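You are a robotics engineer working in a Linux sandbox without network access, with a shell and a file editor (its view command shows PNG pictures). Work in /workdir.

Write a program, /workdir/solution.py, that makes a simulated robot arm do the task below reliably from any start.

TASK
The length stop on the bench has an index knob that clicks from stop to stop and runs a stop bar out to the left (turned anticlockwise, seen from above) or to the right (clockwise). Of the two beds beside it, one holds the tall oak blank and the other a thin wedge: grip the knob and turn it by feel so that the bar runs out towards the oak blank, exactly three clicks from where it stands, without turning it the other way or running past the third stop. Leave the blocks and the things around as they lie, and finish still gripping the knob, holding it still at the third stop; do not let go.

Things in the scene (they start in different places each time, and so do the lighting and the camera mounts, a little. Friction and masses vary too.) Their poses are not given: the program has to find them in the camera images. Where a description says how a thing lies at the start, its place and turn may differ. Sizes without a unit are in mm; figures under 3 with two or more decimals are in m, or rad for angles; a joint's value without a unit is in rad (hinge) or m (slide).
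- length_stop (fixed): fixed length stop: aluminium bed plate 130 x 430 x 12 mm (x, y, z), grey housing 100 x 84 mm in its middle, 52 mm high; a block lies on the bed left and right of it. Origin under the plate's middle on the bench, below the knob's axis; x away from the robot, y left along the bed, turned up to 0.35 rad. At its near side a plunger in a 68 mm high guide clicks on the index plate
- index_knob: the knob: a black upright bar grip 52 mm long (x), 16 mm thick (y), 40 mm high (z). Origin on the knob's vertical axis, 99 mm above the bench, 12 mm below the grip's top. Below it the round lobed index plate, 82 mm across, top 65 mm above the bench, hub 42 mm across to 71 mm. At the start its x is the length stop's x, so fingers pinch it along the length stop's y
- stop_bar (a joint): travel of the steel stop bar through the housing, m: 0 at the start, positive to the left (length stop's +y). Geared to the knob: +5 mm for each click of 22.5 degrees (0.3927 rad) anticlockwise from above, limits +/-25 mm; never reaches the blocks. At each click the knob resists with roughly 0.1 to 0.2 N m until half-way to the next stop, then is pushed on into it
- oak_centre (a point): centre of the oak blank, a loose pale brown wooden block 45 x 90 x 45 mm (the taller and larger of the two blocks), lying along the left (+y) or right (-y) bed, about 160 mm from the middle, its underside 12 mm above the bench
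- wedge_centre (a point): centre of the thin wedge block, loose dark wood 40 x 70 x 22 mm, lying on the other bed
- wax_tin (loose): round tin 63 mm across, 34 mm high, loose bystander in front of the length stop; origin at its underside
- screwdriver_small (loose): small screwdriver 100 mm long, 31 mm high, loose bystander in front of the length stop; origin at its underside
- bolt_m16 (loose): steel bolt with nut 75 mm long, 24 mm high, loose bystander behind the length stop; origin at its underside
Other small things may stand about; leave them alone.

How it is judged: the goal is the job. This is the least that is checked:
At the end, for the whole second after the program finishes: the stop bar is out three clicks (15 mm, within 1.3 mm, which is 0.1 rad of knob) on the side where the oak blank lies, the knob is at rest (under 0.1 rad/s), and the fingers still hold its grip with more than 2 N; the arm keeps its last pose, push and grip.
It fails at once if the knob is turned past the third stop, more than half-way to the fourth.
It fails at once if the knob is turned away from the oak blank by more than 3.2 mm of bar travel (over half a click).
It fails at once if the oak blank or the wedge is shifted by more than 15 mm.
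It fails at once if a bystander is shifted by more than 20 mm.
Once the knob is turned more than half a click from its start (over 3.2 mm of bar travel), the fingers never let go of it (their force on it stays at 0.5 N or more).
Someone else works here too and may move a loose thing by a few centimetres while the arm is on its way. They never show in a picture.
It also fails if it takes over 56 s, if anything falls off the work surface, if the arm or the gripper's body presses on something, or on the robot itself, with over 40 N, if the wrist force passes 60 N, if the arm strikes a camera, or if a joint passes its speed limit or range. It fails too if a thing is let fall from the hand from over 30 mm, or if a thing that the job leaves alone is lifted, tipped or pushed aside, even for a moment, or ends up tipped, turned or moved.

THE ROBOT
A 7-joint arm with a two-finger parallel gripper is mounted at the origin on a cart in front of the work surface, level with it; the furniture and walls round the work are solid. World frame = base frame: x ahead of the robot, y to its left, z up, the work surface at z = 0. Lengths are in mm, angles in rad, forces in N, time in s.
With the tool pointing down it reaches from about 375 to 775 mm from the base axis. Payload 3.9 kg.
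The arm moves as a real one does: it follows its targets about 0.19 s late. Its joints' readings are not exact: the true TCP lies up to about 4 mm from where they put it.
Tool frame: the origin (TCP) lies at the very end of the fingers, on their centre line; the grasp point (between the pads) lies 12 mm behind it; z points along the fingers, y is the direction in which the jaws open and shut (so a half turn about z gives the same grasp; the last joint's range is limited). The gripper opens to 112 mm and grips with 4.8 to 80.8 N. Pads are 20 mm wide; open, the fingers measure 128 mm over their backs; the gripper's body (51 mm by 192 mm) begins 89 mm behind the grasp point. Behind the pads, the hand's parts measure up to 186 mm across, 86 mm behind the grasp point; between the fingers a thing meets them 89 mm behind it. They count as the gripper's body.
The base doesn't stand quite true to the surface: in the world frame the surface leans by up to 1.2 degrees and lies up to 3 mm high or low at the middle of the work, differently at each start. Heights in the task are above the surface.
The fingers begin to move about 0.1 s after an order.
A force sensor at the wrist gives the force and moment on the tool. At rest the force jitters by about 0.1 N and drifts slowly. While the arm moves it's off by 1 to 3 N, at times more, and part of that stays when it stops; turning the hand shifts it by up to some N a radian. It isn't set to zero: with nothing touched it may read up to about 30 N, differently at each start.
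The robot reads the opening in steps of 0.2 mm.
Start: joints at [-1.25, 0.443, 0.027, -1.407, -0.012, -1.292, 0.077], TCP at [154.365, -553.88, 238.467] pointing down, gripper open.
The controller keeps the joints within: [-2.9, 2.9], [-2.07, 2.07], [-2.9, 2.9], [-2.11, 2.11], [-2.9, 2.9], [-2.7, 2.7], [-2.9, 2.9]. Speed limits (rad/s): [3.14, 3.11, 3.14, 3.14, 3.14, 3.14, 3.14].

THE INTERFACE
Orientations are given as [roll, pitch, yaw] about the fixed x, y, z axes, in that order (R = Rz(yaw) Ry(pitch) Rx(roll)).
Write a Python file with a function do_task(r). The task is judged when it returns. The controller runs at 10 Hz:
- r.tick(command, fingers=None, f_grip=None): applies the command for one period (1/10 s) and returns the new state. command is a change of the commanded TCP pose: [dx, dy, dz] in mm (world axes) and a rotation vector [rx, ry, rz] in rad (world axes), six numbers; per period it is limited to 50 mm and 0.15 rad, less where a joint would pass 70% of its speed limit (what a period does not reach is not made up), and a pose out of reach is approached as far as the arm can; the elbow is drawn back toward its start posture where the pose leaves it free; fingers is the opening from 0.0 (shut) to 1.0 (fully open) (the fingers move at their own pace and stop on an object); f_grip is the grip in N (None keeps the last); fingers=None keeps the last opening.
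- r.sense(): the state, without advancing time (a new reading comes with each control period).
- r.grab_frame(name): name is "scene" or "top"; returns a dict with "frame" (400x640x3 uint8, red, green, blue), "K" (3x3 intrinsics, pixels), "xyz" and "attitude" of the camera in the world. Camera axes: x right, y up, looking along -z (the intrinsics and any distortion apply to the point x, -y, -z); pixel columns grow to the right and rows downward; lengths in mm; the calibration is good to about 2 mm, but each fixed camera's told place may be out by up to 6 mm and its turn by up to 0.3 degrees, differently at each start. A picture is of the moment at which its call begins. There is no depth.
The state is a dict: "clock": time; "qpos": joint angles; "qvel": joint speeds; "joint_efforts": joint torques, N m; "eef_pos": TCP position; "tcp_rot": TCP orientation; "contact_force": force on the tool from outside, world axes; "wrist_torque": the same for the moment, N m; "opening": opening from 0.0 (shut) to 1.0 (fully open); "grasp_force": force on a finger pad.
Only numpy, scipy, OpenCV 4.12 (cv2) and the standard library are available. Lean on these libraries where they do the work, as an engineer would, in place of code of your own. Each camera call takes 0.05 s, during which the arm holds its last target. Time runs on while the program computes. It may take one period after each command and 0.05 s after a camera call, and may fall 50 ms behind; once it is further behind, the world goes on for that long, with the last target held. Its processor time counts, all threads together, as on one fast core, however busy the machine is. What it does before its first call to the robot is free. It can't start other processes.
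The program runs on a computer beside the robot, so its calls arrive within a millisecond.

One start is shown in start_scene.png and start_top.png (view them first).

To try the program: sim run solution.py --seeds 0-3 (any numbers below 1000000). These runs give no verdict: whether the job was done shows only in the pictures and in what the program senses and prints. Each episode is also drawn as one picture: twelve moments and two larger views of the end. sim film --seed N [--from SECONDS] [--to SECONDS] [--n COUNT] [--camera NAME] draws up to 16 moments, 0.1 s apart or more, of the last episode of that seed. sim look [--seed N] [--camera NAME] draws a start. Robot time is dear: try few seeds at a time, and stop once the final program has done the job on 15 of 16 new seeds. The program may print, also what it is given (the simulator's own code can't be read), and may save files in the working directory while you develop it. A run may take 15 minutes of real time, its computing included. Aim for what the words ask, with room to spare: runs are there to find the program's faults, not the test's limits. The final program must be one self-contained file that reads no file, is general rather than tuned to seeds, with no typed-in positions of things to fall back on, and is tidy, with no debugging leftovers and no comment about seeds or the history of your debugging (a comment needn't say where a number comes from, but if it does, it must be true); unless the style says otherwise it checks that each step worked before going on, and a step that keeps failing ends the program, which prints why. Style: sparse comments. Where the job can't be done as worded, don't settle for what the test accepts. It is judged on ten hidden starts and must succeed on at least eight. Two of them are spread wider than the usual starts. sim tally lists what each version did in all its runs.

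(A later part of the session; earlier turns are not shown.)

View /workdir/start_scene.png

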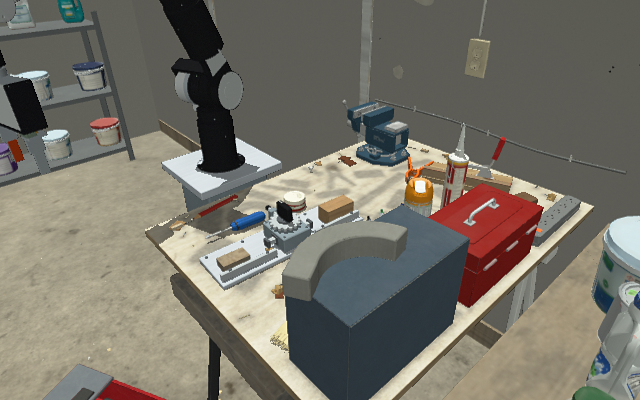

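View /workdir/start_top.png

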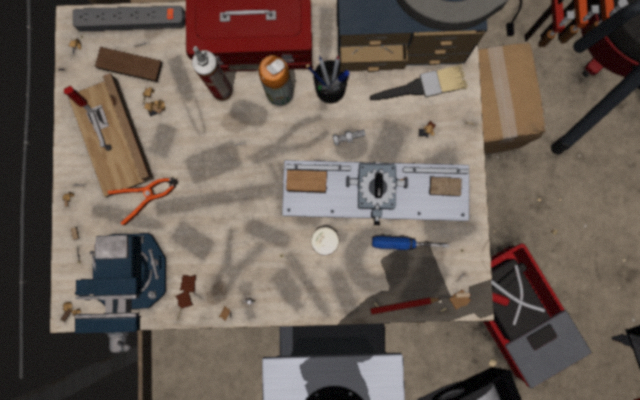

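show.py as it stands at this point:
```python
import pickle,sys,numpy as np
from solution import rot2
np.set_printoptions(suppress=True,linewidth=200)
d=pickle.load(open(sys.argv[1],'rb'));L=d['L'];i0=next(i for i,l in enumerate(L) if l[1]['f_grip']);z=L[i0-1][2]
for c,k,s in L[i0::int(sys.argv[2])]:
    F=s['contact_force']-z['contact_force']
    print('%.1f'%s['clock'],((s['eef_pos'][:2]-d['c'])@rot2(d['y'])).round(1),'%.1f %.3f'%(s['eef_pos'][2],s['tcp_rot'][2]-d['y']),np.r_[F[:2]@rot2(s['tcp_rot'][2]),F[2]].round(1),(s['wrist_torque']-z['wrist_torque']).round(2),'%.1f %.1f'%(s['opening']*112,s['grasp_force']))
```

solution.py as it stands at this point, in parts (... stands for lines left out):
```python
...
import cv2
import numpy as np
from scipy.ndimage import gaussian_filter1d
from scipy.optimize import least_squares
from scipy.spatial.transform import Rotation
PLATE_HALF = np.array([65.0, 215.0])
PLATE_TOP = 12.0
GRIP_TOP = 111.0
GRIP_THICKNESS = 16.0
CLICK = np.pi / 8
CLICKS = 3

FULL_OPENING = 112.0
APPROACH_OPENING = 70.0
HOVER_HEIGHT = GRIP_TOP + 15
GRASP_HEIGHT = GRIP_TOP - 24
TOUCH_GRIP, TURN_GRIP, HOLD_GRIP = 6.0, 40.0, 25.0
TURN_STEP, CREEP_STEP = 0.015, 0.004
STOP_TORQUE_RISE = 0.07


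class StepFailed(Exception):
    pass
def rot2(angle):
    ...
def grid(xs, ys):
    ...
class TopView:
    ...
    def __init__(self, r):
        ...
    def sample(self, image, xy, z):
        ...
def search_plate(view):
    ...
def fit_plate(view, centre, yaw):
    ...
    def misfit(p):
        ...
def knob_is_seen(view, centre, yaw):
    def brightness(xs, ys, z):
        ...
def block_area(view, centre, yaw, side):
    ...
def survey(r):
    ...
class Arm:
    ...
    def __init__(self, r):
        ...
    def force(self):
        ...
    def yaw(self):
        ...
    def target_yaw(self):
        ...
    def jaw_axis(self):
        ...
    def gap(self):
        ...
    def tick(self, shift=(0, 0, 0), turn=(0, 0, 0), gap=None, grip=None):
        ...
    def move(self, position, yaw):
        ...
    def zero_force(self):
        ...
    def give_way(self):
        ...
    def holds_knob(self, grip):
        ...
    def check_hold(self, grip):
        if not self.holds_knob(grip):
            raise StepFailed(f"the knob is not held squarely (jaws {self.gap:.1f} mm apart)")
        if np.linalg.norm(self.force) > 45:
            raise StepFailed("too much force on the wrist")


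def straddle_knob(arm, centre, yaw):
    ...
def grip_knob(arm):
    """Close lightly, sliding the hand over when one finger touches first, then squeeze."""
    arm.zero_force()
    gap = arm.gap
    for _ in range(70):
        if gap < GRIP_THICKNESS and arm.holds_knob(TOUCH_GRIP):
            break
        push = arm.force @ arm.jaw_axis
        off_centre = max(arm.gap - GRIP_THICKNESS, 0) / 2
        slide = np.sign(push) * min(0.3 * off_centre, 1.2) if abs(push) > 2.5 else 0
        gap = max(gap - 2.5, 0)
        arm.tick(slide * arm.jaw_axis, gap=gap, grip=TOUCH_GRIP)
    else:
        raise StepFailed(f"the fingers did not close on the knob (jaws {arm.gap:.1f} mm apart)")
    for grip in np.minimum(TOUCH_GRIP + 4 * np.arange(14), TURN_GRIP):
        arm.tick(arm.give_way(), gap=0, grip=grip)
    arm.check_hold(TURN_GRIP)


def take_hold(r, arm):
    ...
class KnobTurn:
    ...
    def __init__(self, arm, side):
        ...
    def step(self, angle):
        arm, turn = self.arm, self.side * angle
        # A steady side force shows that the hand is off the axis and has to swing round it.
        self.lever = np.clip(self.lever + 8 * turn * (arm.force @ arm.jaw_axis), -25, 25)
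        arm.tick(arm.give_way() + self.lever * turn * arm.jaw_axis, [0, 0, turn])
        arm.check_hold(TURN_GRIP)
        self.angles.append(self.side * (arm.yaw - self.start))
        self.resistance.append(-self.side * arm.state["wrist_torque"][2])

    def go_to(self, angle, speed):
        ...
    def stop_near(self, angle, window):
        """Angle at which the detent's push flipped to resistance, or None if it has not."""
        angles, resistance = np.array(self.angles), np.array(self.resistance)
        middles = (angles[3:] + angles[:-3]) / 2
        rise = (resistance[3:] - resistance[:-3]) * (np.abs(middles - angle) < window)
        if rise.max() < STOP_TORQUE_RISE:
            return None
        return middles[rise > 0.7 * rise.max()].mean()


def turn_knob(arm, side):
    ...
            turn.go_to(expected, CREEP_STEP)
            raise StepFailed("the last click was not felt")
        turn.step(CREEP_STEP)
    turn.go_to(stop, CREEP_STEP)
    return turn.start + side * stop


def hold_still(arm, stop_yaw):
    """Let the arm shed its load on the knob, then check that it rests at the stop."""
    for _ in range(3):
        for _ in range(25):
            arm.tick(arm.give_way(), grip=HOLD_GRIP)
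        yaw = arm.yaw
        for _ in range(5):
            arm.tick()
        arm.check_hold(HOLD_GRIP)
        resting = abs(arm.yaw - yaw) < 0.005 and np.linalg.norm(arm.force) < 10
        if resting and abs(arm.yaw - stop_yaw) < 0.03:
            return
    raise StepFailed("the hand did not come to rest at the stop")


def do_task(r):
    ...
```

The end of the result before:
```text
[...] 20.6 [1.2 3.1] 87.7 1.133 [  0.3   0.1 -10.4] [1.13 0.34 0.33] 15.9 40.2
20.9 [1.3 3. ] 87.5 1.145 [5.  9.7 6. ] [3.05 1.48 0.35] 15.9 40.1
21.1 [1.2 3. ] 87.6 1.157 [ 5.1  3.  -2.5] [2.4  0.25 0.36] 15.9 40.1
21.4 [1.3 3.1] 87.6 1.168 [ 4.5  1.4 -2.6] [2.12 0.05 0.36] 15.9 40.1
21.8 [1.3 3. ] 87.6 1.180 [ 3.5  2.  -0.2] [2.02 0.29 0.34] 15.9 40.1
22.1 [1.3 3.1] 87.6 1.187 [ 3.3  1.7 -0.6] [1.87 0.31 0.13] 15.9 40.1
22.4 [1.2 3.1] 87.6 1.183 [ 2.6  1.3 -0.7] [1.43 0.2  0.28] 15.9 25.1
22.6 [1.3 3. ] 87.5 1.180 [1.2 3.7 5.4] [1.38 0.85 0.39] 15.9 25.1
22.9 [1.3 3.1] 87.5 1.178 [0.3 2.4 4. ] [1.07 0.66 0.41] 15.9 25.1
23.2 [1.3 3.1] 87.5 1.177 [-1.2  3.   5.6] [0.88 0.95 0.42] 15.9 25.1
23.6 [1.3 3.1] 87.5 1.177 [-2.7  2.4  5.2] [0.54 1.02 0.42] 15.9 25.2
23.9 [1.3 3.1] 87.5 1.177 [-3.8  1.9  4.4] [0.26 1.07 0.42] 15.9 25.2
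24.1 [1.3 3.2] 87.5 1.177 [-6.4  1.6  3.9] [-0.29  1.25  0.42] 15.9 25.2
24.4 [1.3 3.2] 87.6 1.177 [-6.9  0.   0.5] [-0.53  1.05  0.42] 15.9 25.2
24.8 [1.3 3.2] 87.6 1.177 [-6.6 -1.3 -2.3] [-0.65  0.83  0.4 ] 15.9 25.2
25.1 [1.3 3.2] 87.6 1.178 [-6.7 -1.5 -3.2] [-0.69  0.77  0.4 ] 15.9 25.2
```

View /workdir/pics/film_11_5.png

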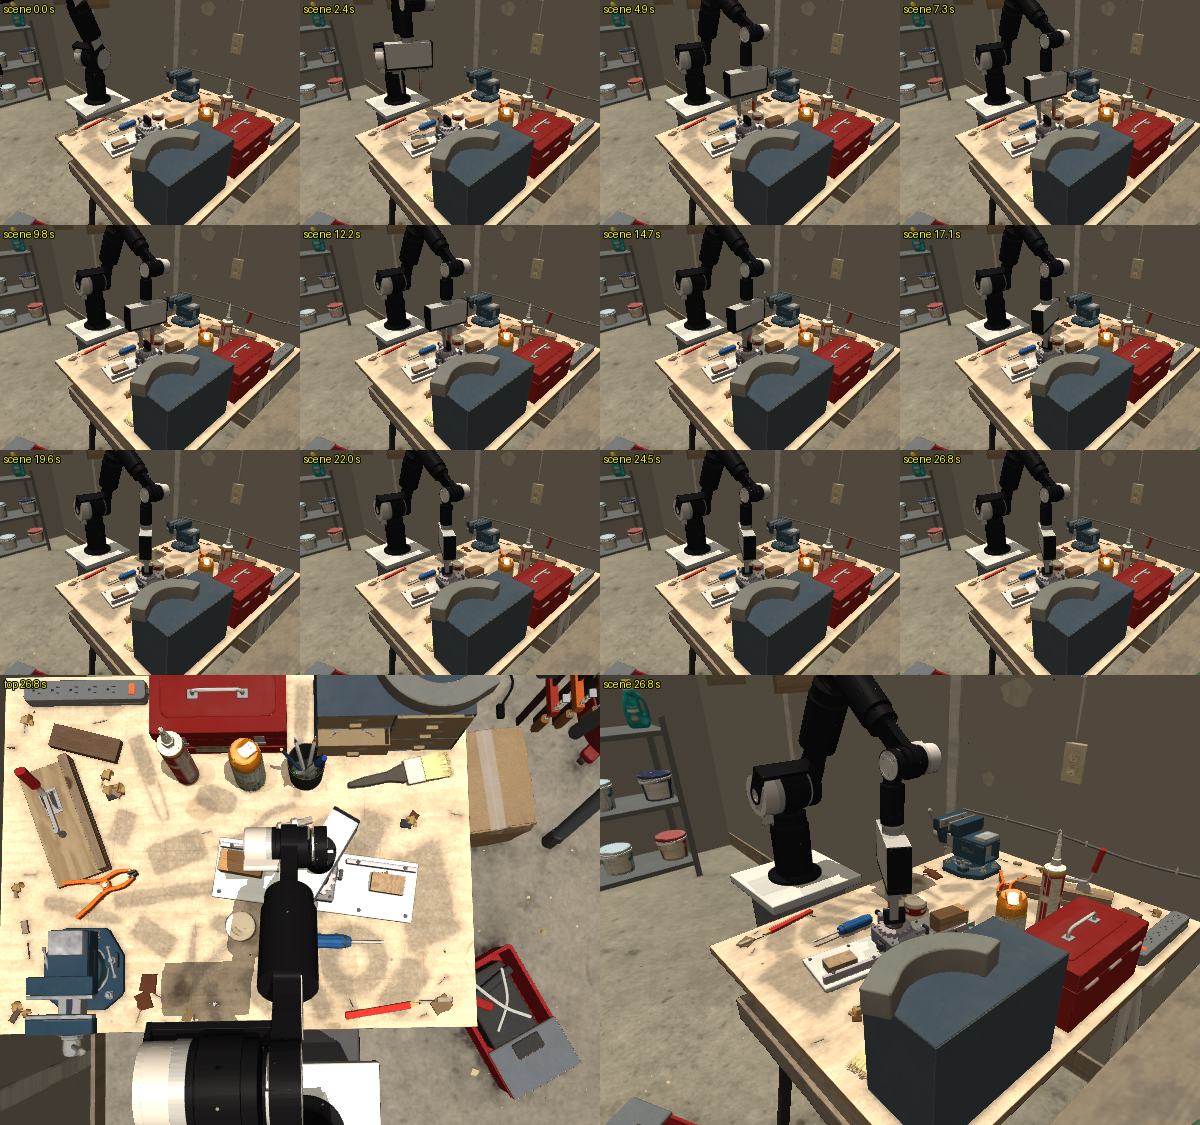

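```bash
cd /workdir; sed -i 's/= 6.0, 40.0, 25.0/= 6.0, 30.0, 22.0/; s/self.force) > 45/self.force) > 50/' solution.py
(cat solution.py dev_part.py; echo 'ERR=np.array([14,-14,.04])')>dev.py; sim run dev.py --seeds 1; python3 show.py data/r_469_-?.pkl 3
(cat solution.py dev_part.py; echo 'ERR=np.array([-14,14,.04])')>dev.py; sim run dev.py --seeds 5; python3 show.py data/r_536_-31.pkl 3
```

```text
seed 1: ran (26.65 s)
  peaks (forces smoothed over 0.04 s; joint_speed as a share of its limit): {'wrist_N': 25.99, 'joint_speed': 0.18}
  printed:
    survey [468.7  -4.5] 0.314 -1
    stop 0.415 (vs plate 0.373) lever 13.4 ptp 0.27
    stop 0.806 (vs plate 0.764) lever 9.4 ptp 0.29
    stop 1.193 (vs plate 1.152) lever 16.5 ptp 0.14
    Holding the knob 3 clicks to the right.
    end [  8.5 -15. ] -1.152 15.9 22.1
seed 1 drawn, picture: /workdir/pics/film_12_1.png
1 run
8.9 [ 12.6 -14. ] 86.9 0.040 [-0.1  0.1 -0.1] [ 0.01 -0.   -0.01] 70.1 0.0
9.2 [ 13.2 -14.2] 87.2 0.040 [0.4 0.  0.1] [ 0.01  0.   -0.01] 63.0 0.0
9.6 [ 14.  -14.4] 87.6 0.040 [ 0.2  0.1 -0.1] [ 0.01 -0.    0.  ] 55.4 0.0
9.8 [ 14.2 -14.4] 87.6 0.040 [-0.1  0.2  0.1] [ 0.01  0.   -0.  ] 48.1 0.0
10.2 [ 14.2 -14.4] 87.6 0.040 [0.  0.1 0. ] [ 0.01 -0.   -0.  ] 40.5 0.0
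10.4 [ 14.3 -14.5] 87.7 0.040 [0.1 0.2 0.1] [-0.    0.   -0.01] 32.9 0.0
10.8 [ 14.3 -11.5] 87.5 0.041 [-1.5  7.2  4.8] [ 1.43  0.97 -0.05] 25.6 3.6
11.1 [14.2 -7.7] 87.5 0.044 [-5.5  9.9  4.1] [ 1.57  1.95 -0.02] 18.2 4.7
11.3 [14.1 -6.8] 87.6 0.043 [-2.9  5.9 -6.8] [ 1.05  1.15 -0.08] 16.3 9.8
11.7 [14.1 -6.8] 87.5 0.042 [-0.7  5.3 -1.3] [ 1.18  0.72 -0.15] 16.1 21.7
11.9 [14.1 -6.8] 87.5 0.042 [-1.1  4.8  2.9] [ 1.13  0.82 -0.19] 16.1 29.6
12.2 [14.1 -6.8] 87.5 0.041 [-0.5  4.7  5.6] [ 1.14  0.77 -0.17] 16.1 29.6
12.6 [14.1 -6.8] 87.5 0.041 [0.1 3.2 3.8] [ 0.93  0.53 -0.17] 16.1 29.6
12.8 [14.  -6.8] 87.6 0.023 [ 2.6  0.8 -4.2] [ 0.57 -0.19  0.04] 15.9 29.8
13.2 [13.9 -7.1] 87.8 -0.020 [  6.7  -4.4 -25.4] [-0.27 -1.44  0.17] 15.9 29.9
13.4 [13.9 -7.5] 87.5 -0.064 [ 7.1 -2.5  3.7] [ 0.2  -1.24  0.12] 15.9 29.9
13.8 [13.9 -7.9] 87.5 -0.109 [ 1.3 -0.5  9.5] [0.2  0.16 0.08] 15.9 29.9
14.1 [13.9 -8.3] 87.6 -0.153 [ 2.  -2.8  2.1] [-0.25 -0.14  0.05] 15.9 29.9
14.3 [13.8 -8.6] 87.5 -0.198 [-0.5 -5.5  6.2] [-0.96  0.12  0.04] 15.9 29.9
14.7 [13.7 -9. ] 87.5 -0.242 [ 0.7 -5.7  1.7] [-1.01 -0.13  0.03] 15.9 29.9
14.9 [13.6 -9.4] 87.6 -0.286 [ 0.8 -5.7 -0.8] [-1.08 -0.17 -0.01] 15.9 29.9
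15.2 [13.4 -9.7] 87.5 -0.330 [ 0.7 -5.3 -0.9] [-1.08 -0.06 -0.05] 15.9 29.9
15.6 [ 13.3 -10.1] 87.6 -0.373 [-0.7 -5.2 -1. ] [-1.14  0.21  0.08] 15.9 29.9
15.8 [ 13.2 -10.4] 87.5 -0.417 [-2.5 -3.9  0.2] [-0.91  0.6   0.18] 15.9 29.9
16.1 [ 13.  -10.8] 87.5 -0.461 [-2.5 -1.5 -0.2] [-0.37  0.62  0.13] 15.9 29.9
16.4 [ 12.8 -11.2] 87.6 -0.505 [-1.3  2.3 -2.1] [0.34 0.23 0.06] 15.9 29.9
16.8 [ 12.5 -11.5] 87.6 -0.549 [-1.   4.6 -1.7] [ 0.78 -0.04 -0.  ] 15.9 30.0
17.1 [ 12.3 -11.9] 87.5 -0.594 [-0.9  3.9 -0.4] [ 0.68  0.05 -0.04] 15.9 30.0
17.4 [ 12.1 -12.2] 87.6 -0.639 [-0.8  3.7 -0.3] [ 0.67  0.04 -0.05] 15.9 30.0
17.6 [ 11.8 -12.5] 87.5 -0.683 [-1.9  3.2  2.2] [ 0.65  0.21 -0.08] 15.9 30.0
17.9 [ 11.6 -12.8] 87.5 -0.728 [-1.7  3.   2.6] [ 0.55  0.23 -0.11] 15.9 30.0
18.2 [ 11.3 -13.1] 87.5 -0.771 [-1.7  0.6  2.2] [0.12 0.53 0.17] 15.9 30.0
18.6 [ 11.  -13.3] 87.6 -0.817 [-0.9 -1.8 -1.6] [-0.48  0.52  0.16] 15.9 30.0
18.9 [ 10.7 -13.5] 87.6 -0.861 [ 1.3 -3.2 -4. ] [-1.01  0.45  0.15] 15.9 30.0
19.1 [ 10.4 -13.8] 87.6 -0.906 [ 1.4 -5.4 -2.5] [-1.28  0.64  0.13] 15.9 30.0
19.4 [ 10.2 -14. ] 87.5 -0.950 [ 0.5 -5.9  0.9] [-1.26  0.98  0.11] 15.9 30.0
19.8 [  9.9 -14.3] 87.6 -0.994 [-0.9 -6.2  0.1] [-1.06  1.3   0.07] 15.9 30.1
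20.1 [  9.5 -14.5] 87.6 -1.039 [-2.4 -6.1 -3.7] [-0.91  1.53  0.05] 15.9 30.1
20.4 [  9.2 -14.7] 87.6 -1.083 [-2.4 -4.4 -0.6] [-0.58  1.44  0.01] 15.9 30.1
20.6 [  9.  -14.7] 87.5 -1.106 [-1.9 -5.8 13.4] [-0.8   1.61  0.01] 15.9 30.1
20.9 [  8.8 -14.8] 87.4 -1.121 [-1.8 -4.3 19.3] [-0.43  1.35 -0.01] 15.9 30.1
21.2 [  8.7 -14.8] 87.5 -1.132 [ 3.  -2.3  3.4] [-0.91  0.39 -0.04] 15.9 30.1
21.6 [  8.6 -14.9] 87.7 -1.142 [  6.    5.7 -14. ] [-0.38 -1.29 -0.1 ] 15.9 30.3
21.9 [  8.5 -15. ] 87.6 -1.154 [ 1.8  5.3 -5.1] [ 0.25 -0.59 -0.07] 15.9 30.3
22.1 [  8.5 -15. ] 87.6 -1.161 [-0.5  3.3  0.6] [0.28 0.01 0.16] 15.9 30.3
22.4 [  8.5 -15. ] 87.6 -1.157 [-0.6  3.9 -0.6] [ 0.63 -0.15 -0.01] 16.1 22.2
22.8 [  8.5 -15. ] 87.6 -1.153 [-0.9  3.6 -0.2] [ 0.64 -0.07 -0.12] 16.1 22.2
23.1 [  8.5 -15. ] 87.6 -1.153 [-0.9  3.5 -0.7] [ 0.6  -0.08 -0.13] 16.1 22.2
23.4 [  8.5 -15. ] 87.6 -1.152 [-0.8  3.5 -0.9] [ 0.63 -0.1  -0.14] 15.9 22.2
23.6 [  8.5 -15. ] 87.6 -1.152 [-1.2  3.4 -0.7] [ 0.68 -0.06 -0.14] 15.9 22.2
23.9 [  8.5 -15. ] 87.6 -1.152 [-1.   3.7 -1. ] [ 0.64 -0.07 -0.15] 15.9 22.2
24.2 [  8.5 -15. ] 87.6 -1.152 [-1.1  3.3 -0.7] [ 0.65 -0.01 -0.14] 15.9 22.1
24.6 [  8.5 -15. ] 87.6 -1.152 [-1.1  3.4 -1.3] [ 0.67 -0.02 -0.14] 15.9 22.1
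24.9 [  8.5 -15. ] 87.6 -1.152 [-1.1  3.2 -1. ] [ 0.7   0.02 -0.14] 15.9 22.1
25.1 [  8.5 -15. ] 87.6 -1.152 [-1.2  3.2 -1.4] [ 0.69 -0.02 -0.13] 15.9 22.1
seed 5: ran (26.65 s)
  peaks (forces smoothed over 0.04 s; joint_speed as a share of its limit): {'wrist_N': 25.13, 'joint_speed': 0.18}
  printed:
    survey [535.7 -31. ] -0.155 1
    stop 0.386 (vs plate 0.428) lever -16.8 ptp 0.26
    stop 0.761 (vs plate 0.803) lever -17.0 ptp 0.20
    stop 1.129 (vs plate 1.171) lever -11.8 ptp 0.18
    Holding the knob 3 clicks to the left.
    end [ -3.5 -14.4] 1.171 15.9 21.9
seed 5 drawn, picture: /workdir/pics/film_13_5.png
1 run
9.1 [-15.1  13.4] 87.0 0.040 [ 0.1 -0.1 -0.1] [0.01 0.   0.01] 70.1 0.0
9.3 [-15.2  13.4] 86.9 0.040 [0.5 0.2 0.2] [ 0.01 -0.   -0.  ] 63.0 0.0
9.7 [-14.   13.6] 87.5 0.040 [ 0.3 -0.2  0.2] [0.02 0.   0.  ] 55.4 0.0
9.9 [-13.8  13.6] 87.6 0.040 [ 0.3 -0.1 -0.1] [0. 0. 0.] 48.1 0.0
10.2 [-13.7  12.7] 87.6 0.039 [ 1.  -1.8 -0.8] [-0.31 -0.14  0.01] 40.5 0.7
10.6 [-13.6   9.4] 87.6 0.037 [  3.5 -11.9  -3.5] [-2.55 -0.41 -0.02] 33.6 6.0
10.8 [-13.6   7.7] 87.6 0.042 [  4.  -12.   -4.2] [-2.53 -0.49 -0.02] 30.3 6.0
11.2 [-13.6   5.7] 87.6 0.046 [  4.6 -12.   -5. ] [-2.56 -0.6  -0.03] 26.5 6.0
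11.4 [-13.5   2.2] 87.7 0.046 [  4.4 -11.9  -7. ] [-2.57 -0.64 -0.04] 19.4 6.0
11.8 [-13.4   0.7] 87.7 0.046 [ 4.7 -9.3 -6.3] [-1.92 -0.78 -0.08] 16.6 10.0
12.1 [-13.4   0.7] 87.6 0.045 [-2.1 -6.7  4.5] [-1.13  0.65 -0.18] 16.3 21.9
12.3 [-13.4   0.7] 87.6 0.045 [-1.  -5.3  2. ] [-0.82  0.38 -0.21] 16.1 29.9
12.7 [-13.4   0.6] 87.6 0.044 [-1.2 -1.4  2.9] [ 0.06  0.35 -0.16] 16.1 29.8
12.9 [-13.3   0.6] 87.6 0.042 [-3.4  5.4  5.9] [ 1.47  0.62 -0.05] 16.1 29.7
13.2 [-13.3   0.2] 87.6 0.057 [-4.3  9.   7. ] [2.26 0.78 0.02] 16.1 29.7
13.6 [-13.3  -0.3] 87.4 0.094 [-5.3  3.2 19.9] [ 0.92  1.01 -0.05] 16.1 29.7
13.8 [-13.3  -0.9] 87.6 0.137 [-4.1 -0.9  2.3] [-0.01  0.85 -0.08] 16.1 29.7
14.2 [-13.3  -1.7] 87.8 0.185 [  7.4  -6.7 -19.6] [-1.11 -1.71 -0.11] 16.1 29.7
14.4 [-13.1  -2.4] 87.6 0.229 [ 1.7 -5.8 -5.3] [-0.97 -0.48 -0.04] 16.1 29.7
14.8 [-12.9  -3.2] 87.6 0.273 [-0.5 -5.7  0.3] [-1.01 -0.05  0.01] 16.1 29.7
15.1 [-12.7  -3.9] 87.6 0.318 [-0.1 -6.1 -0.3] [-1.11 -0.23  0.07] 16.1 29.7
15.3 [-12.5  -4.7] 87.6 0.362 [ 0.2 -6.7 -1.4] [-1.17 -0.35  0.08] 16.1 29.7
15.7 [-12.2  -5.4] 87.5 0.407 [-0.1 -6.8 -0.2] [-1.11 -0.3   0.14] 16.1 29.7
15.9 [-12.   -5.9] 87.5 0.450 [-1.3 -5.1  0.6] [-0.9  -0.25 -0.09] 16.1 29.7
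16.2 [-11.6  -6.6] 87.5 0.495 [-0.4 -6.6 -1.7] [-1.03 -0.53 -0.06] 16.1 29.7
16.6 [-11.3  -7.2] 87.6 0.540 [ 0.3 -6.9 -2.4] [-1.06 -0.74 -0.03] 16.1 29.7
16.9 [-10.9  -7.9] 87.5 0.585 [ 0.2 -5.7  0.9] [-0.81 -0.72  0.05] 16.1 29.6
17.1 [-10.5  -8.6] 87.5 0.631 [ 0.7 -6.7 -3. ] [-0.89 -0.85  0.09] 16.1 29.6
17.4 [-10.   -9.2] 87.5 0.676 [ 2.3 -6.  -0.6] [-0.6  -1.25  0.13] 16.1 29.6
17.8 [-9.6 -9.8] 87.4 0.722 [ 4.7 -6.3  1.6] [-0.34 -1.58  0.18] 16.1 29.7
18.1 [ -9.  -10.4] 87.5 0.766 [ 1.6 -3.2 -5. ] [-0.13 -0.61  0.27] 15.9 29.7
18.4 [ -8.4 -11. ] 87.7 0.811 [  2.1  -0.2 -21.9] [ 0.51 -0.35  0.18] 15.9 29.8
18.6 [ -7.9 -11.5] 87.5 0.856 [-2.   8.  -1.8] [1.49 1.36 0.25] 15.9 29.8
18.9 [ -7.3 -12.1] 87.5 0.901 [-0.5  7.1 -0.7] [1.4  1.12 0.27] 15.9 29.9
19.2 [ -6.7 -12.5] 87.5 0.946 [ 0.7  4.3 -2.8] [1.21 0.54 0.26] 15.9 29.9
19.6 [ -6.1 -12.9] 87.4 0.990 [1.2 4.1 1.7] [1.24 0.58 0.33] 15.9 29.9
19.9 [ -5.5 -13.3] 87.4 1.035 [1.4 4.  5.1] [1.22 0.59 0.36] 15.9 29.9
20.1 [ -4.8 -13.8] 87.4 1.079 [0.9 4.1 6.6] [1.15 0.65 0.38] 15.9 29.9
20.4 [ -4.2 -14.1] 87.4 1.123 [0.8 2.5 4.8] [0.91 0.47 0.4 ] 15.9 29.9
20.8 [ -3.8 -14.2] 87.4 1.147 [-4.8  2.8  9.2] [0.   1.27 0.43] 15.9 29.9
21.1 [ -3.6 -14.4] 87.4 1.160 [3.1 6.  4.1] [1.73 0.92 0.51] 15.9 29.9
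21.4 [ -3.5 -14.5] 87.4 1.172 [ 4.5  1.6 -2.6] [1.39 0.07 0.44] 15.9 29.9
21.6 [ -3.3 -14.5] 87.5 1.182 [ 4.2 -1.7 -5.5] [ 1.01 -0.54  0.39] 15.9 29.9
21.9 [ -3.2 -14.5] 87.5 1.189 [ 1.6 -5.3 -5.9] [ 0.2  -0.89  0.33] 15.9 29.9
22.2 [ -3.3 -14.4] 87.4 1.182 [-2.6 -3.3  3.1] [-0.42 -0.03  0.38] 15.9 29.9
22.6 [ -3.4 -14.3] 87.4 1.174 [-4.  -1.8  4.7] [-0.54  0.35  0.4 ] 15.9 22.0
22.9 [ -3.5 -14.2] 87.4 1.170 [-4.3 -3.5  2.2] [-0.85  0.02  0.36] 15.9 21.9
23.1 [ -3.6 -14.3] 87.4 1.170 [-4.  -4.6 -0.4] [-0.9  -0.23  0.32] 15.9 21.9
23.4 [ -3.5 -14.3] 87.4 1.171 [-2.8 -4.7 -2. ] [-0.72 -0.39  0.31] 15.9 21.9
23.8 [ -3.5 -14.3] 87.4 1.172 [-1.4 -3.2 -1.1] [-0.27 -0.32  0.34] 15.9 21.9
24.1 [ -3.5 -14.4] 87.4 1.172 [ 0.6 -0.6  1.2] [ 0.37 -0.09  0.39] 15.9 21.9
24.4 [ -3.5 -14.3] 87.4 1.172 [2.4 1.7 2.4] [0.97 0.09 0.42] 15.9 21.9
24.6 [ -3.5 -14.4] 87.4 1.172 [3.3 1.8 0.8] [1.15 0.07 0.45] 15.9 21.9
24.9 [ -3.5 -14.4] 87.4 1.172 [ 3.7  1.4 -1.3] [ 1.18 -0.02  0.44] 15.9 21.9
25.2 [ -3.5 -14.4] 87.4 1.171 [ 3.5  1.5 -1.9] [ 1.19 -0.01  0.45] 15.9 21.9
```

```bash
cd /workdir; python3 - <<'E'
s=open('solution.py').read()
s=s.replace('''        self.resistance.append(-self.side * arm.state["wrist_torque"][2])
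''','''        about_axis = arm.state["wrist_torque"][2] + self.lever * arm.side_force / 1000
        self.resistance.append(-self.side * about_axis)
''')
s=s.replace("8 * turn * (arm.force @ arm.jaw_axis)","8 * turn * arm.side_force").replace("push = arm.force @ arm.jaw_axis","push = arm.side_force")
s=s.replace('''    @property
    def gap(''','''    @property
    def side_force(self):
        return self.force @ self.jaw_axis

    @property
    def gap(''')
a=s.index("        angles, resistance = np.array(self.angles)"); b=s.index("def hold_still")
s=s[:a]+'''        angles = np.maximum.accumulate(self.angles)
        rise = self.resistance - np.interp(angles - 0.035, angles, self.resistance)
        rise *= np.abs(angles - angle) < window
        if rise.max() < STOP_TORQUE_RISE:
            return None
        first = np.argmax(rise > rise.max() / 2)
        return (angles[first - 1] + angles[first]) / 2


def turn_knob(arm, side):
    """Feel the first stops go by, creep into the last one, and give its yaw."""
    turn = KnobTurn(arm, side)
    offsets = []
    for click in range(1, CLICKS):
        turn.go_to((click + 0.5) * CLICK, TURN_STEP)
        stop = turn.stop_near(click * CLICK, 0.1)
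        if stop is None:
            print(f"Click {click} was not felt.")
        else:
            offsets.append(stop - click * CLICK)
    if not offsets:
        raise StepFailed("the knob does not click")
    expected = CLICKS * CLICK + np.mean(offsets)
    turn.go_to(expected - 0.07, TURN_STEP)
    for _ in range(30):
        turn.step(CREEP_STEP)
        stop = turn.stop_near(expected, 0.045)
        if stop is not None:
            break
    else:
        print("The last click was not felt; placing its stop by the earlier ones.")
        stop = expected
    turn.go_to(stop, CREEP_STEP)
    return turn.start + side * stop


'''+s[b:]
open('solution.py','w').write(s)
E
cat > rep.py <<'E'
import pickle,glob,numpy as np
for f in sorted(glob.glob('data/r_*')):
    d=pickle.load(open(f,'rb'));L=d['L'];i0=next(i for i,l in enumerate(L) if l[1]['f_grip']);z=L[i0-1][2]['contact_force'];sd=d['s']
    lev=0;A=[];R=[];R0=[]
    for c,k,s in L[i0:]:
        if c[5]*sd<=0: continue
        y=s['tcp_rot'][2];fy=(s['contact_force']-z)@[-np.sin(y),np.cos(y),0];lev+=8*c[5]*fy
        A.append(sd*(y-d['y']));R.append(-sd*(s['wrist_torque'][2]+lev*fy/1e3));R0.append(-sd*s['wrist_torque'][2])
    A=np.maximum.accumulate(A);o=[]
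    for r in(R0,R):
        rise=r-np.interp(A-.035,A,r);ph=(A+.04)%(np.pi/8)
        o.append(np.round([rise[abs(A-k*np.pi/8)<.1].max() for k in(1,2,3)]+[rise[(ph>.14)&(A>.2)].max()],2))
    print(f,*o)
E
python3 rep.py
```

```text
data/r_469_-5.pkl [ 0.26  0.28  0.05 -0.01] [0.26 0.27 0.22 0.07]
data/r_536_-31.pkl [0.25 0.17 0.12 0.02] [ 0.25  0.33 -0.   -0.02]
data/r_550_-104.pkl [ 0.23  0.26  0.14 -0.01] [0.25 0.26 0.12 0.1 ]
```

```bash
cd /workdir; python3 - <<'E'
s=open('solution.py').read()
a=s.index("def turn_knob"); b=s.index("def hold_still")
s=s[:a]+'''def turn_knob(arm, side):
    """Feel the first stops go by, creep into the last one, and give its yaw."""
    turn = KnobTurn(arm, side)
    offsets = []

    def note(click, stop):
        if stop is None:
            print(f"Click {click} was not felt.")
        else:
            print(f"Click {click} felt at {stop:.3f} rad.")
            offsets.append(stop - click * CLICK)

    for click in range(1, CLICKS):
        turn.go_to((click + 0.5) * CLICK, TURN_STEP)
        note(click, turn.stop_near(click * CLICK, 0.1))
    if not offsets:
        raise StepFailed("the knob does not click")

    expected = CLICKS * CLICK + np.mean(offsets)
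    turn.go_to(expected - 0.07, TURN_STEP)
    for _ in range(30):
        turn.step(CREEP_STEP)
        stop = turn.stop_near(expected, 0.045)
        if stop is not None:
            break
    note(CLICKS, stop)

    last_stop = CLICKS * CLICK + np.mean(offsets)
    turn.go_to(last_stop, CREEP_STEP)
    return turn.start + side * last_stop


'''+s[b:]
open('solution.py','w').write(s)
E
sim run solution.py --seeds 100-103
```

```text
seed 100: ran (26.75 s)
  peaks (forces smoothed over 0.04 s; joint_speed as a share of its limit): {'wrist_N': 26.26, 'joint_speed': 0.18}
  printed:
    Click 1 felt at 0.406 rad.
    Click 2 felt at 0.787 rad.
    Click 3 felt at 1.185 rad.
    Holding the knob 3 clicks to the left.
seed 101: ran (27.35 s)
  peaks (forces smoothed over 0.04 s; joint_speed as a share of its limit): {'wrist_N': 25.52, 'joint_speed': 0.18}
  printed:
    Click 1 felt at 0.379 rad.
    Click 2 felt at 0.773 rad.
    Click 3 felt at 1.146 rad.
    Holding the knob 3 clicks to the right.
seed 102: ran (27.05 s)
  peaks (forces smoothed over 0.04 s; joint_speed as a share of its limit): {'wrist_N': 12.35, 'joint_speed': 0.19}
  printed:
    Click 1 felt at 0.392 rad.
    Click 2 felt at 0.772 rad.
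    Click 3 felt at 1.167 rad.
    Holding the knob 3 clicks to the right.
seed 103: ran (26.55 s)
  peaks (forces smoothed over 0.04 s; joint_speed as a share of its limit): {'wrist_N': 27.38, 'joint_speed': 0.16}
  printed:
    Click 1 felt at 0.405 rad.
    Click 2 felt at 0.801 rad.
    Click 3 felt at 1.186 rad.
    Holding the knob 3 clicks to the left.
seed 100 drawn, picture: /workdir/pics/film_17_100.png
seed 101 drawn, picture: /workdir/pics/film_17_101.png
seed 102 drawn, picture: /workdir/pics/film_17_102.png
seed 103 drawn, picture: /workdir/pics/film_17_103.png
4 run
```

```bash
cd /workdir; sim run solution.py --seeds 104-115 | grep -v drawn; sim tally; python3 - <<'E'
import cv2,glob,numpy as np
for n,rg in enumerate((range(100,108),range(108,116))):
    T=[]
    for s in rg:
        im=cv2.imread(sorted(glob.glob(f'pics/film_*_{s}.png'))[-1])
        t=np.hstack([im[760:1010,130:500],im[790:1040,790:1080]]); t=cv2.resize(t,None,fx=1.4,fy=1.4,interpolation=cv2.INTER_CUBIC)
        cv2.putText(t,str(s),(5,25),0,.9,(0,0,255),2);T.append(t)
    cv2.imwrite(f'end{n}.png',np.vstack([np.hstack(T[2*i:2*i+2]) for i in range(4)]))
E
```

View /workdir/end0.png

View /workdir/end1.png

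```text
seed 104: ran (27.25 s)
  peaks (forces smoothed over 0.04 s; joint_speed as a share of its limit): {'wrist_N': 25.86, 'joint_speed': 0.18}
  printed:
    Click 1 felt at 0.391 rad.
    Click 2 felt at 0.787 rad.
    Click 3 felt at 1.178 rad.
    Holding the knob 3 clicks to the left.
seed 105: ran (27.05 s)
  peaks (forces smoothed over 0.04 s; joint_speed as a share of its limit): {'wrist_N': 17.23, 'joint_speed': 0.18}
  printed:
    Click 1 felt at 0.393 rad.
    Click 2 felt at 0.773 rad.
    Click 3 felt at 1.165 rad.
    Holding the knob 3 clicks to the right.
seed 106: ran (26.55 s)
  peaks (forces smoothed over 0.04 s; joint_speed as a share of its limit): {'wrist_N': 23.75, 'joint_speed': 0.18}
  printed:
    Click 1 felt at 0.405 rad.
    Click 2 felt at 0.801 rad.
    Click 3 felt at 1.188 rad.
    Holding the knob 3 clicks to the left.
seed 107: ran (26.35 s)
  peaks (forces smoothed over 0.04 s; joint_speed as a share of its limit): {'wrist_N': 30.6, 'joint_speed': 0.17}
  printed:
    Click 1 felt at 0.378 rad.
    Click 2 felt at 0.773 rad.
    Click 3 felt at 1.165 rad.
    Holding the knob 3 clicks to the right.
seed 108: ran (25.95 s)
  peaks (forces smoothed over 0.04 s; joint_speed as a share of its limit): {'wrist_N': 27.91, 'joint_speed': 0.18}
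  printed:
    Click 1 felt at 0.392 rad.
    Click 2 felt at 0.773 rad.
    Click 3 felt at 1.160 rad.
    Holding the knob 3 clicks to the right.
seed 109: ran (26.45 s)
  peaks (forces smoothed over 0.04 s; joint_speed as a share of its limit): {'wrist_N': 24.8, 'joint_speed': 0.18}
  printed:
    Click 1 felt at 0.406 rad.
    Click 2 felt at 0.787 rad.
    Click 3 felt at 1.183 rad.
    Holding the knob 3 clicks to the left.
seed 110: ran (26.55 s)
  peaks (forces smoothed over 0.04 s; joint_speed as a share of its limit): {'wrist_N': 24.93, 'joint_speed': 0.17}
  printed:
    Click 1 felt at 0.405 rad.
    Click 2 felt at 0.788 rad.
    Click 3 felt at 1.186 rad.
    Holding the knob 3 clicks to the left.
seed 111: ran (26.65 s)
  peaks (forces smoothed over 0.04 s; joint_speed as a share of its limit): {'wrist_N': 25.26, 'joint_speed': 0.18}
  printed:
    Click 1 felt at 0.406 rad.
    Click 2 felt at 0.802 rad.
    Click 3 felt at 1.189 rad.
    Holding the knob 3 clicks to the left.
seed 112: ran (26.85 s)
  peaks (forces smoothed over 0.04 s; joint_speed as a share of its limit): {'wrist_N': 31.41, 'joint_speed': 0.19}
  printed:
    Click 1 felt at 0.408 rad.
    Click 2 felt at 0.800 rad.
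    Click 3 felt at 1.184 rad.
    Holding the knob 3 clicks to the left.
seed 113: ran (26.15 s)
  peaks (forces smoothed over 0.04 s; joint_speed as a share of its limit): {'wrist_N': 23.25, 'joint_speed': 0.17}
  printed:
    Click 1 felt at 0.392 rad.
    Click 2 felt at 0.773 rad.
    Click 3 felt at 1.164 rad.
    Holding the knob 3 clicks to the right.
seed 114: ran (26.45 s)
  peaks (forces smoothed over 0.04 s; joint_speed as a share of its limit): {'wrist_N': 29.25, 'joint_speed': 0.18}
  printed:
    Click 1 felt at 0.406 rad.
    Click 2 felt at 0.787 rad.
    Click 3 felt at 1.183 rad.
    Holding the knob 3 clicks to the left.
seed 115: ran (26.35 s)
  peaks (forces smoothed over 0.04 s; joint_speed as a share of its limit): {'wrist_N': 24.68, 'joint_speed': 0.16}
  printed:
    Click 1 felt at 0.378 rad.
    Click 2 felt at 0.773 rad.
    Click 3 felt at 1.161 rad.
    Holding the knob 3 clicks to the right.
12 run
version 1, grab.py: 8 runs, on seeds 0-7; peak wrist force 0 N, highest fall 0 mm, largest shift of a thing to be left alone 0 mm
version 2, exp.py: 1 runs, on seeds 0; peak wrist force 33 N, highest fall 0 mm, largest shift of a thing to be left alone 0 mm
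version 3, dev.py: 2 runs, on seeds 5-6; peak wrist force 28 N, highest fall 0 mm, largest shift of a thing to be left alone 0 mm
version 4, dev.py: 1 runs, on seeds 1; peak wrist force 26 N, highest fall 0 mm, largest shift of a thing to be left alone 0 mm
version 5, dev.py: 1 runs, on seeds 5; peak wrist force 25 N, highest fall 0 mm, largest shift of a thing to be left alone 0 mm
version 6, solution.py as it stands: 16 runs, on seeds 100-115; peak wrist force 31 N, highest fall 0 mm, largest shift of a thing to be left alone 0 mm
```

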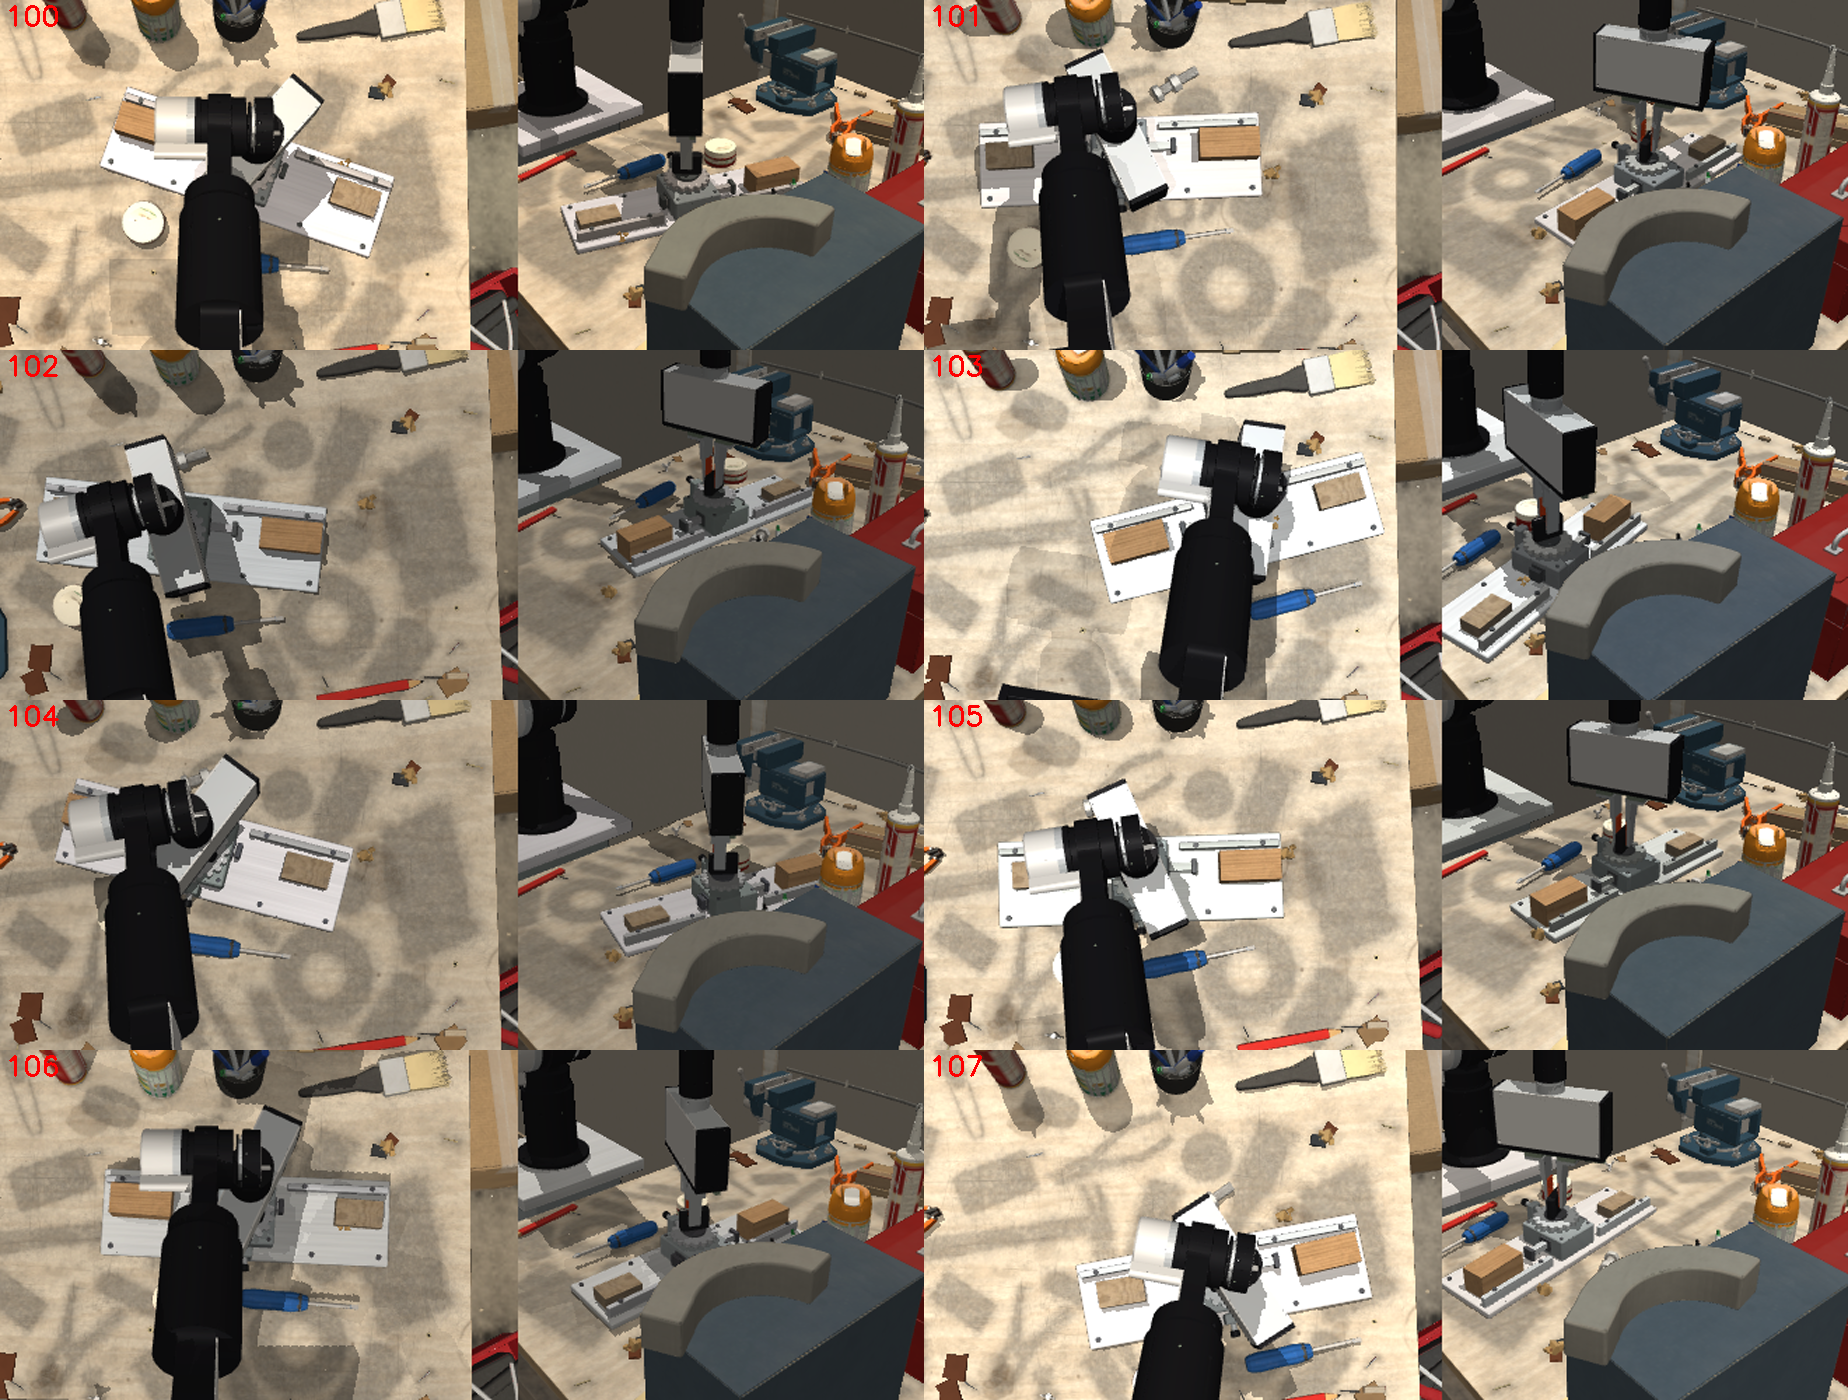

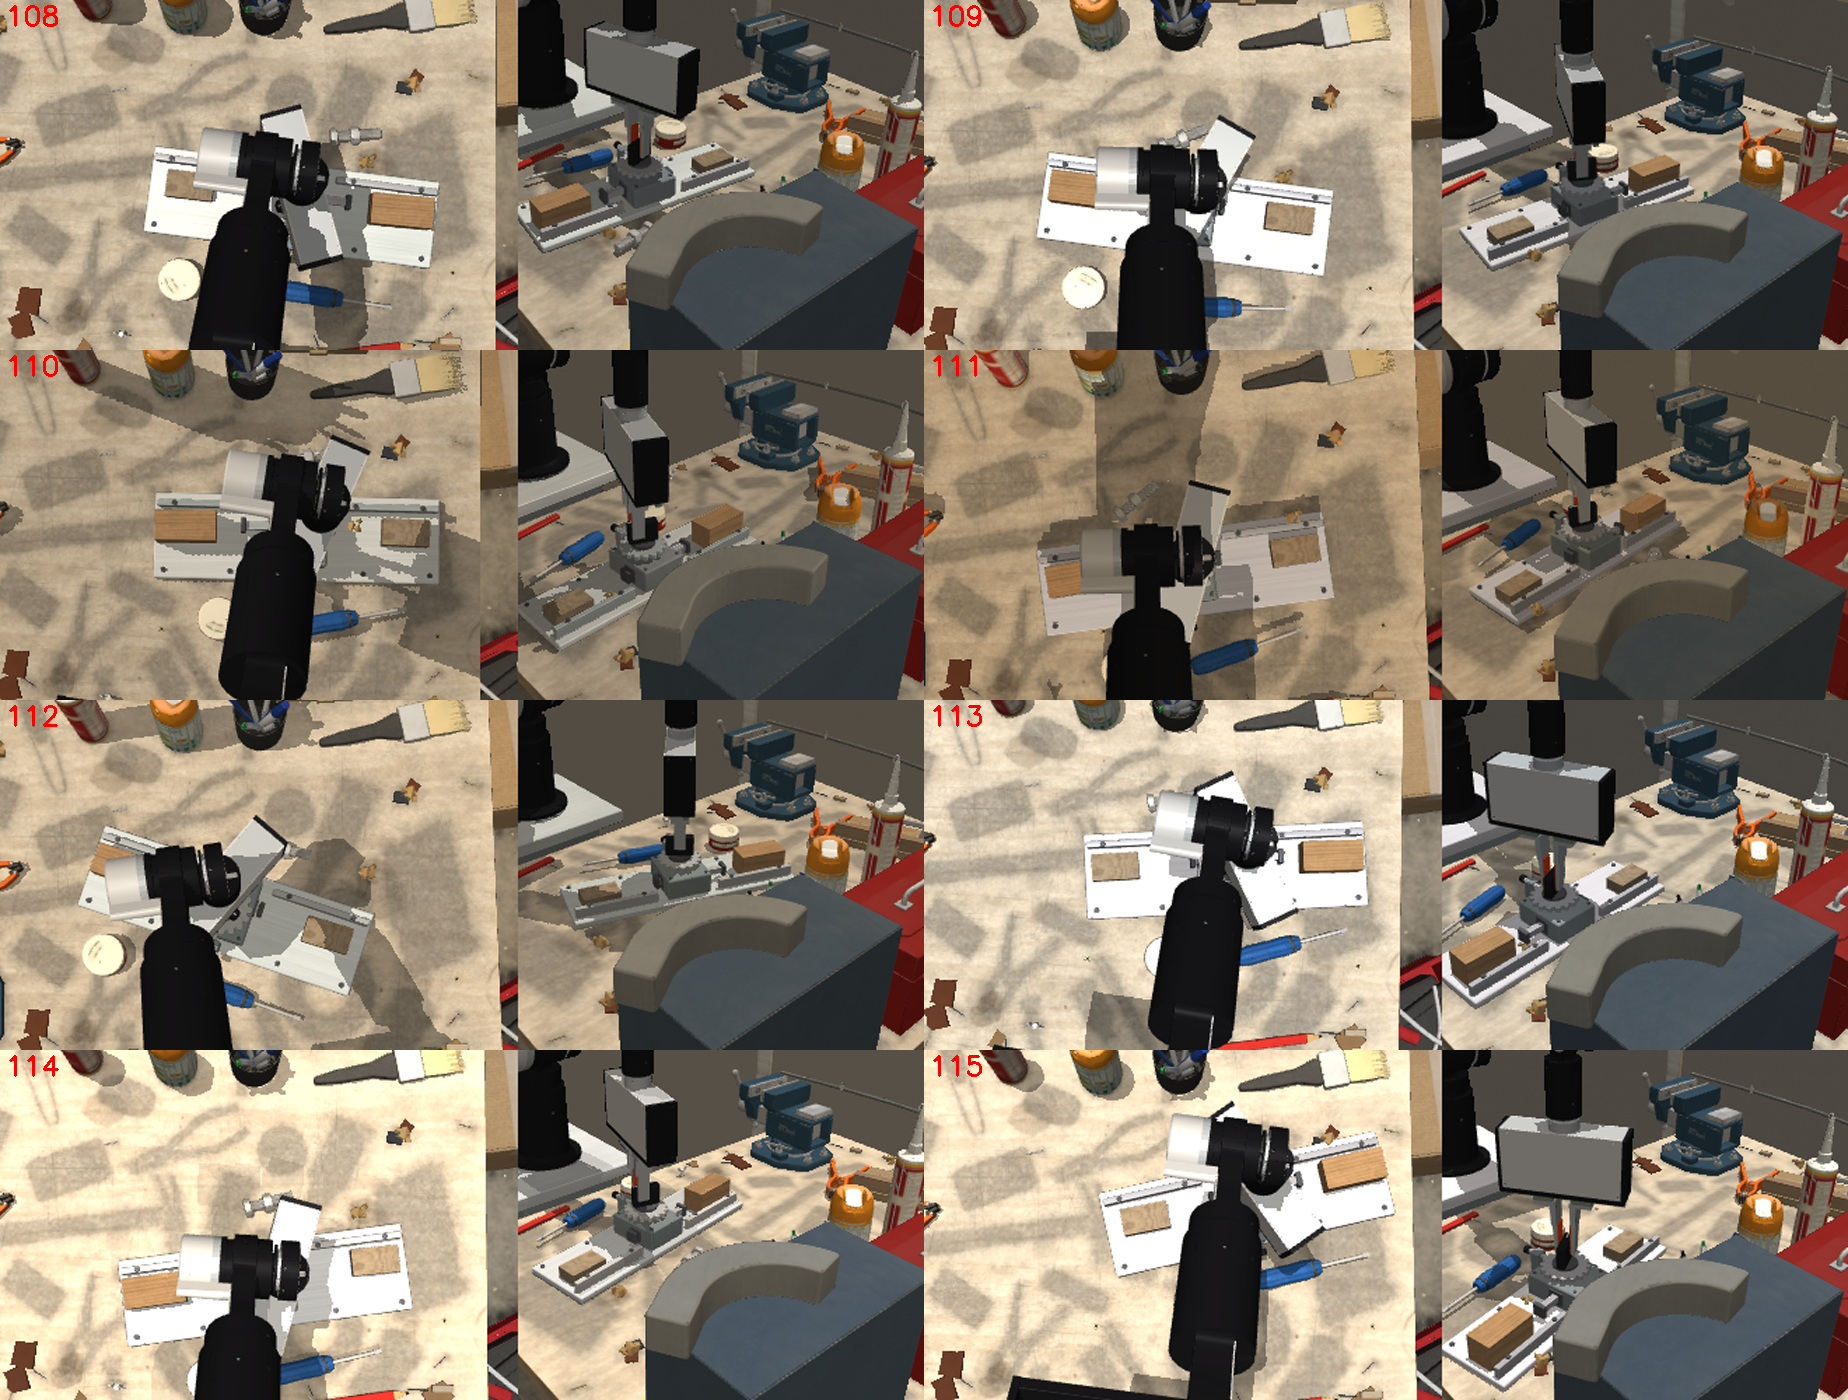

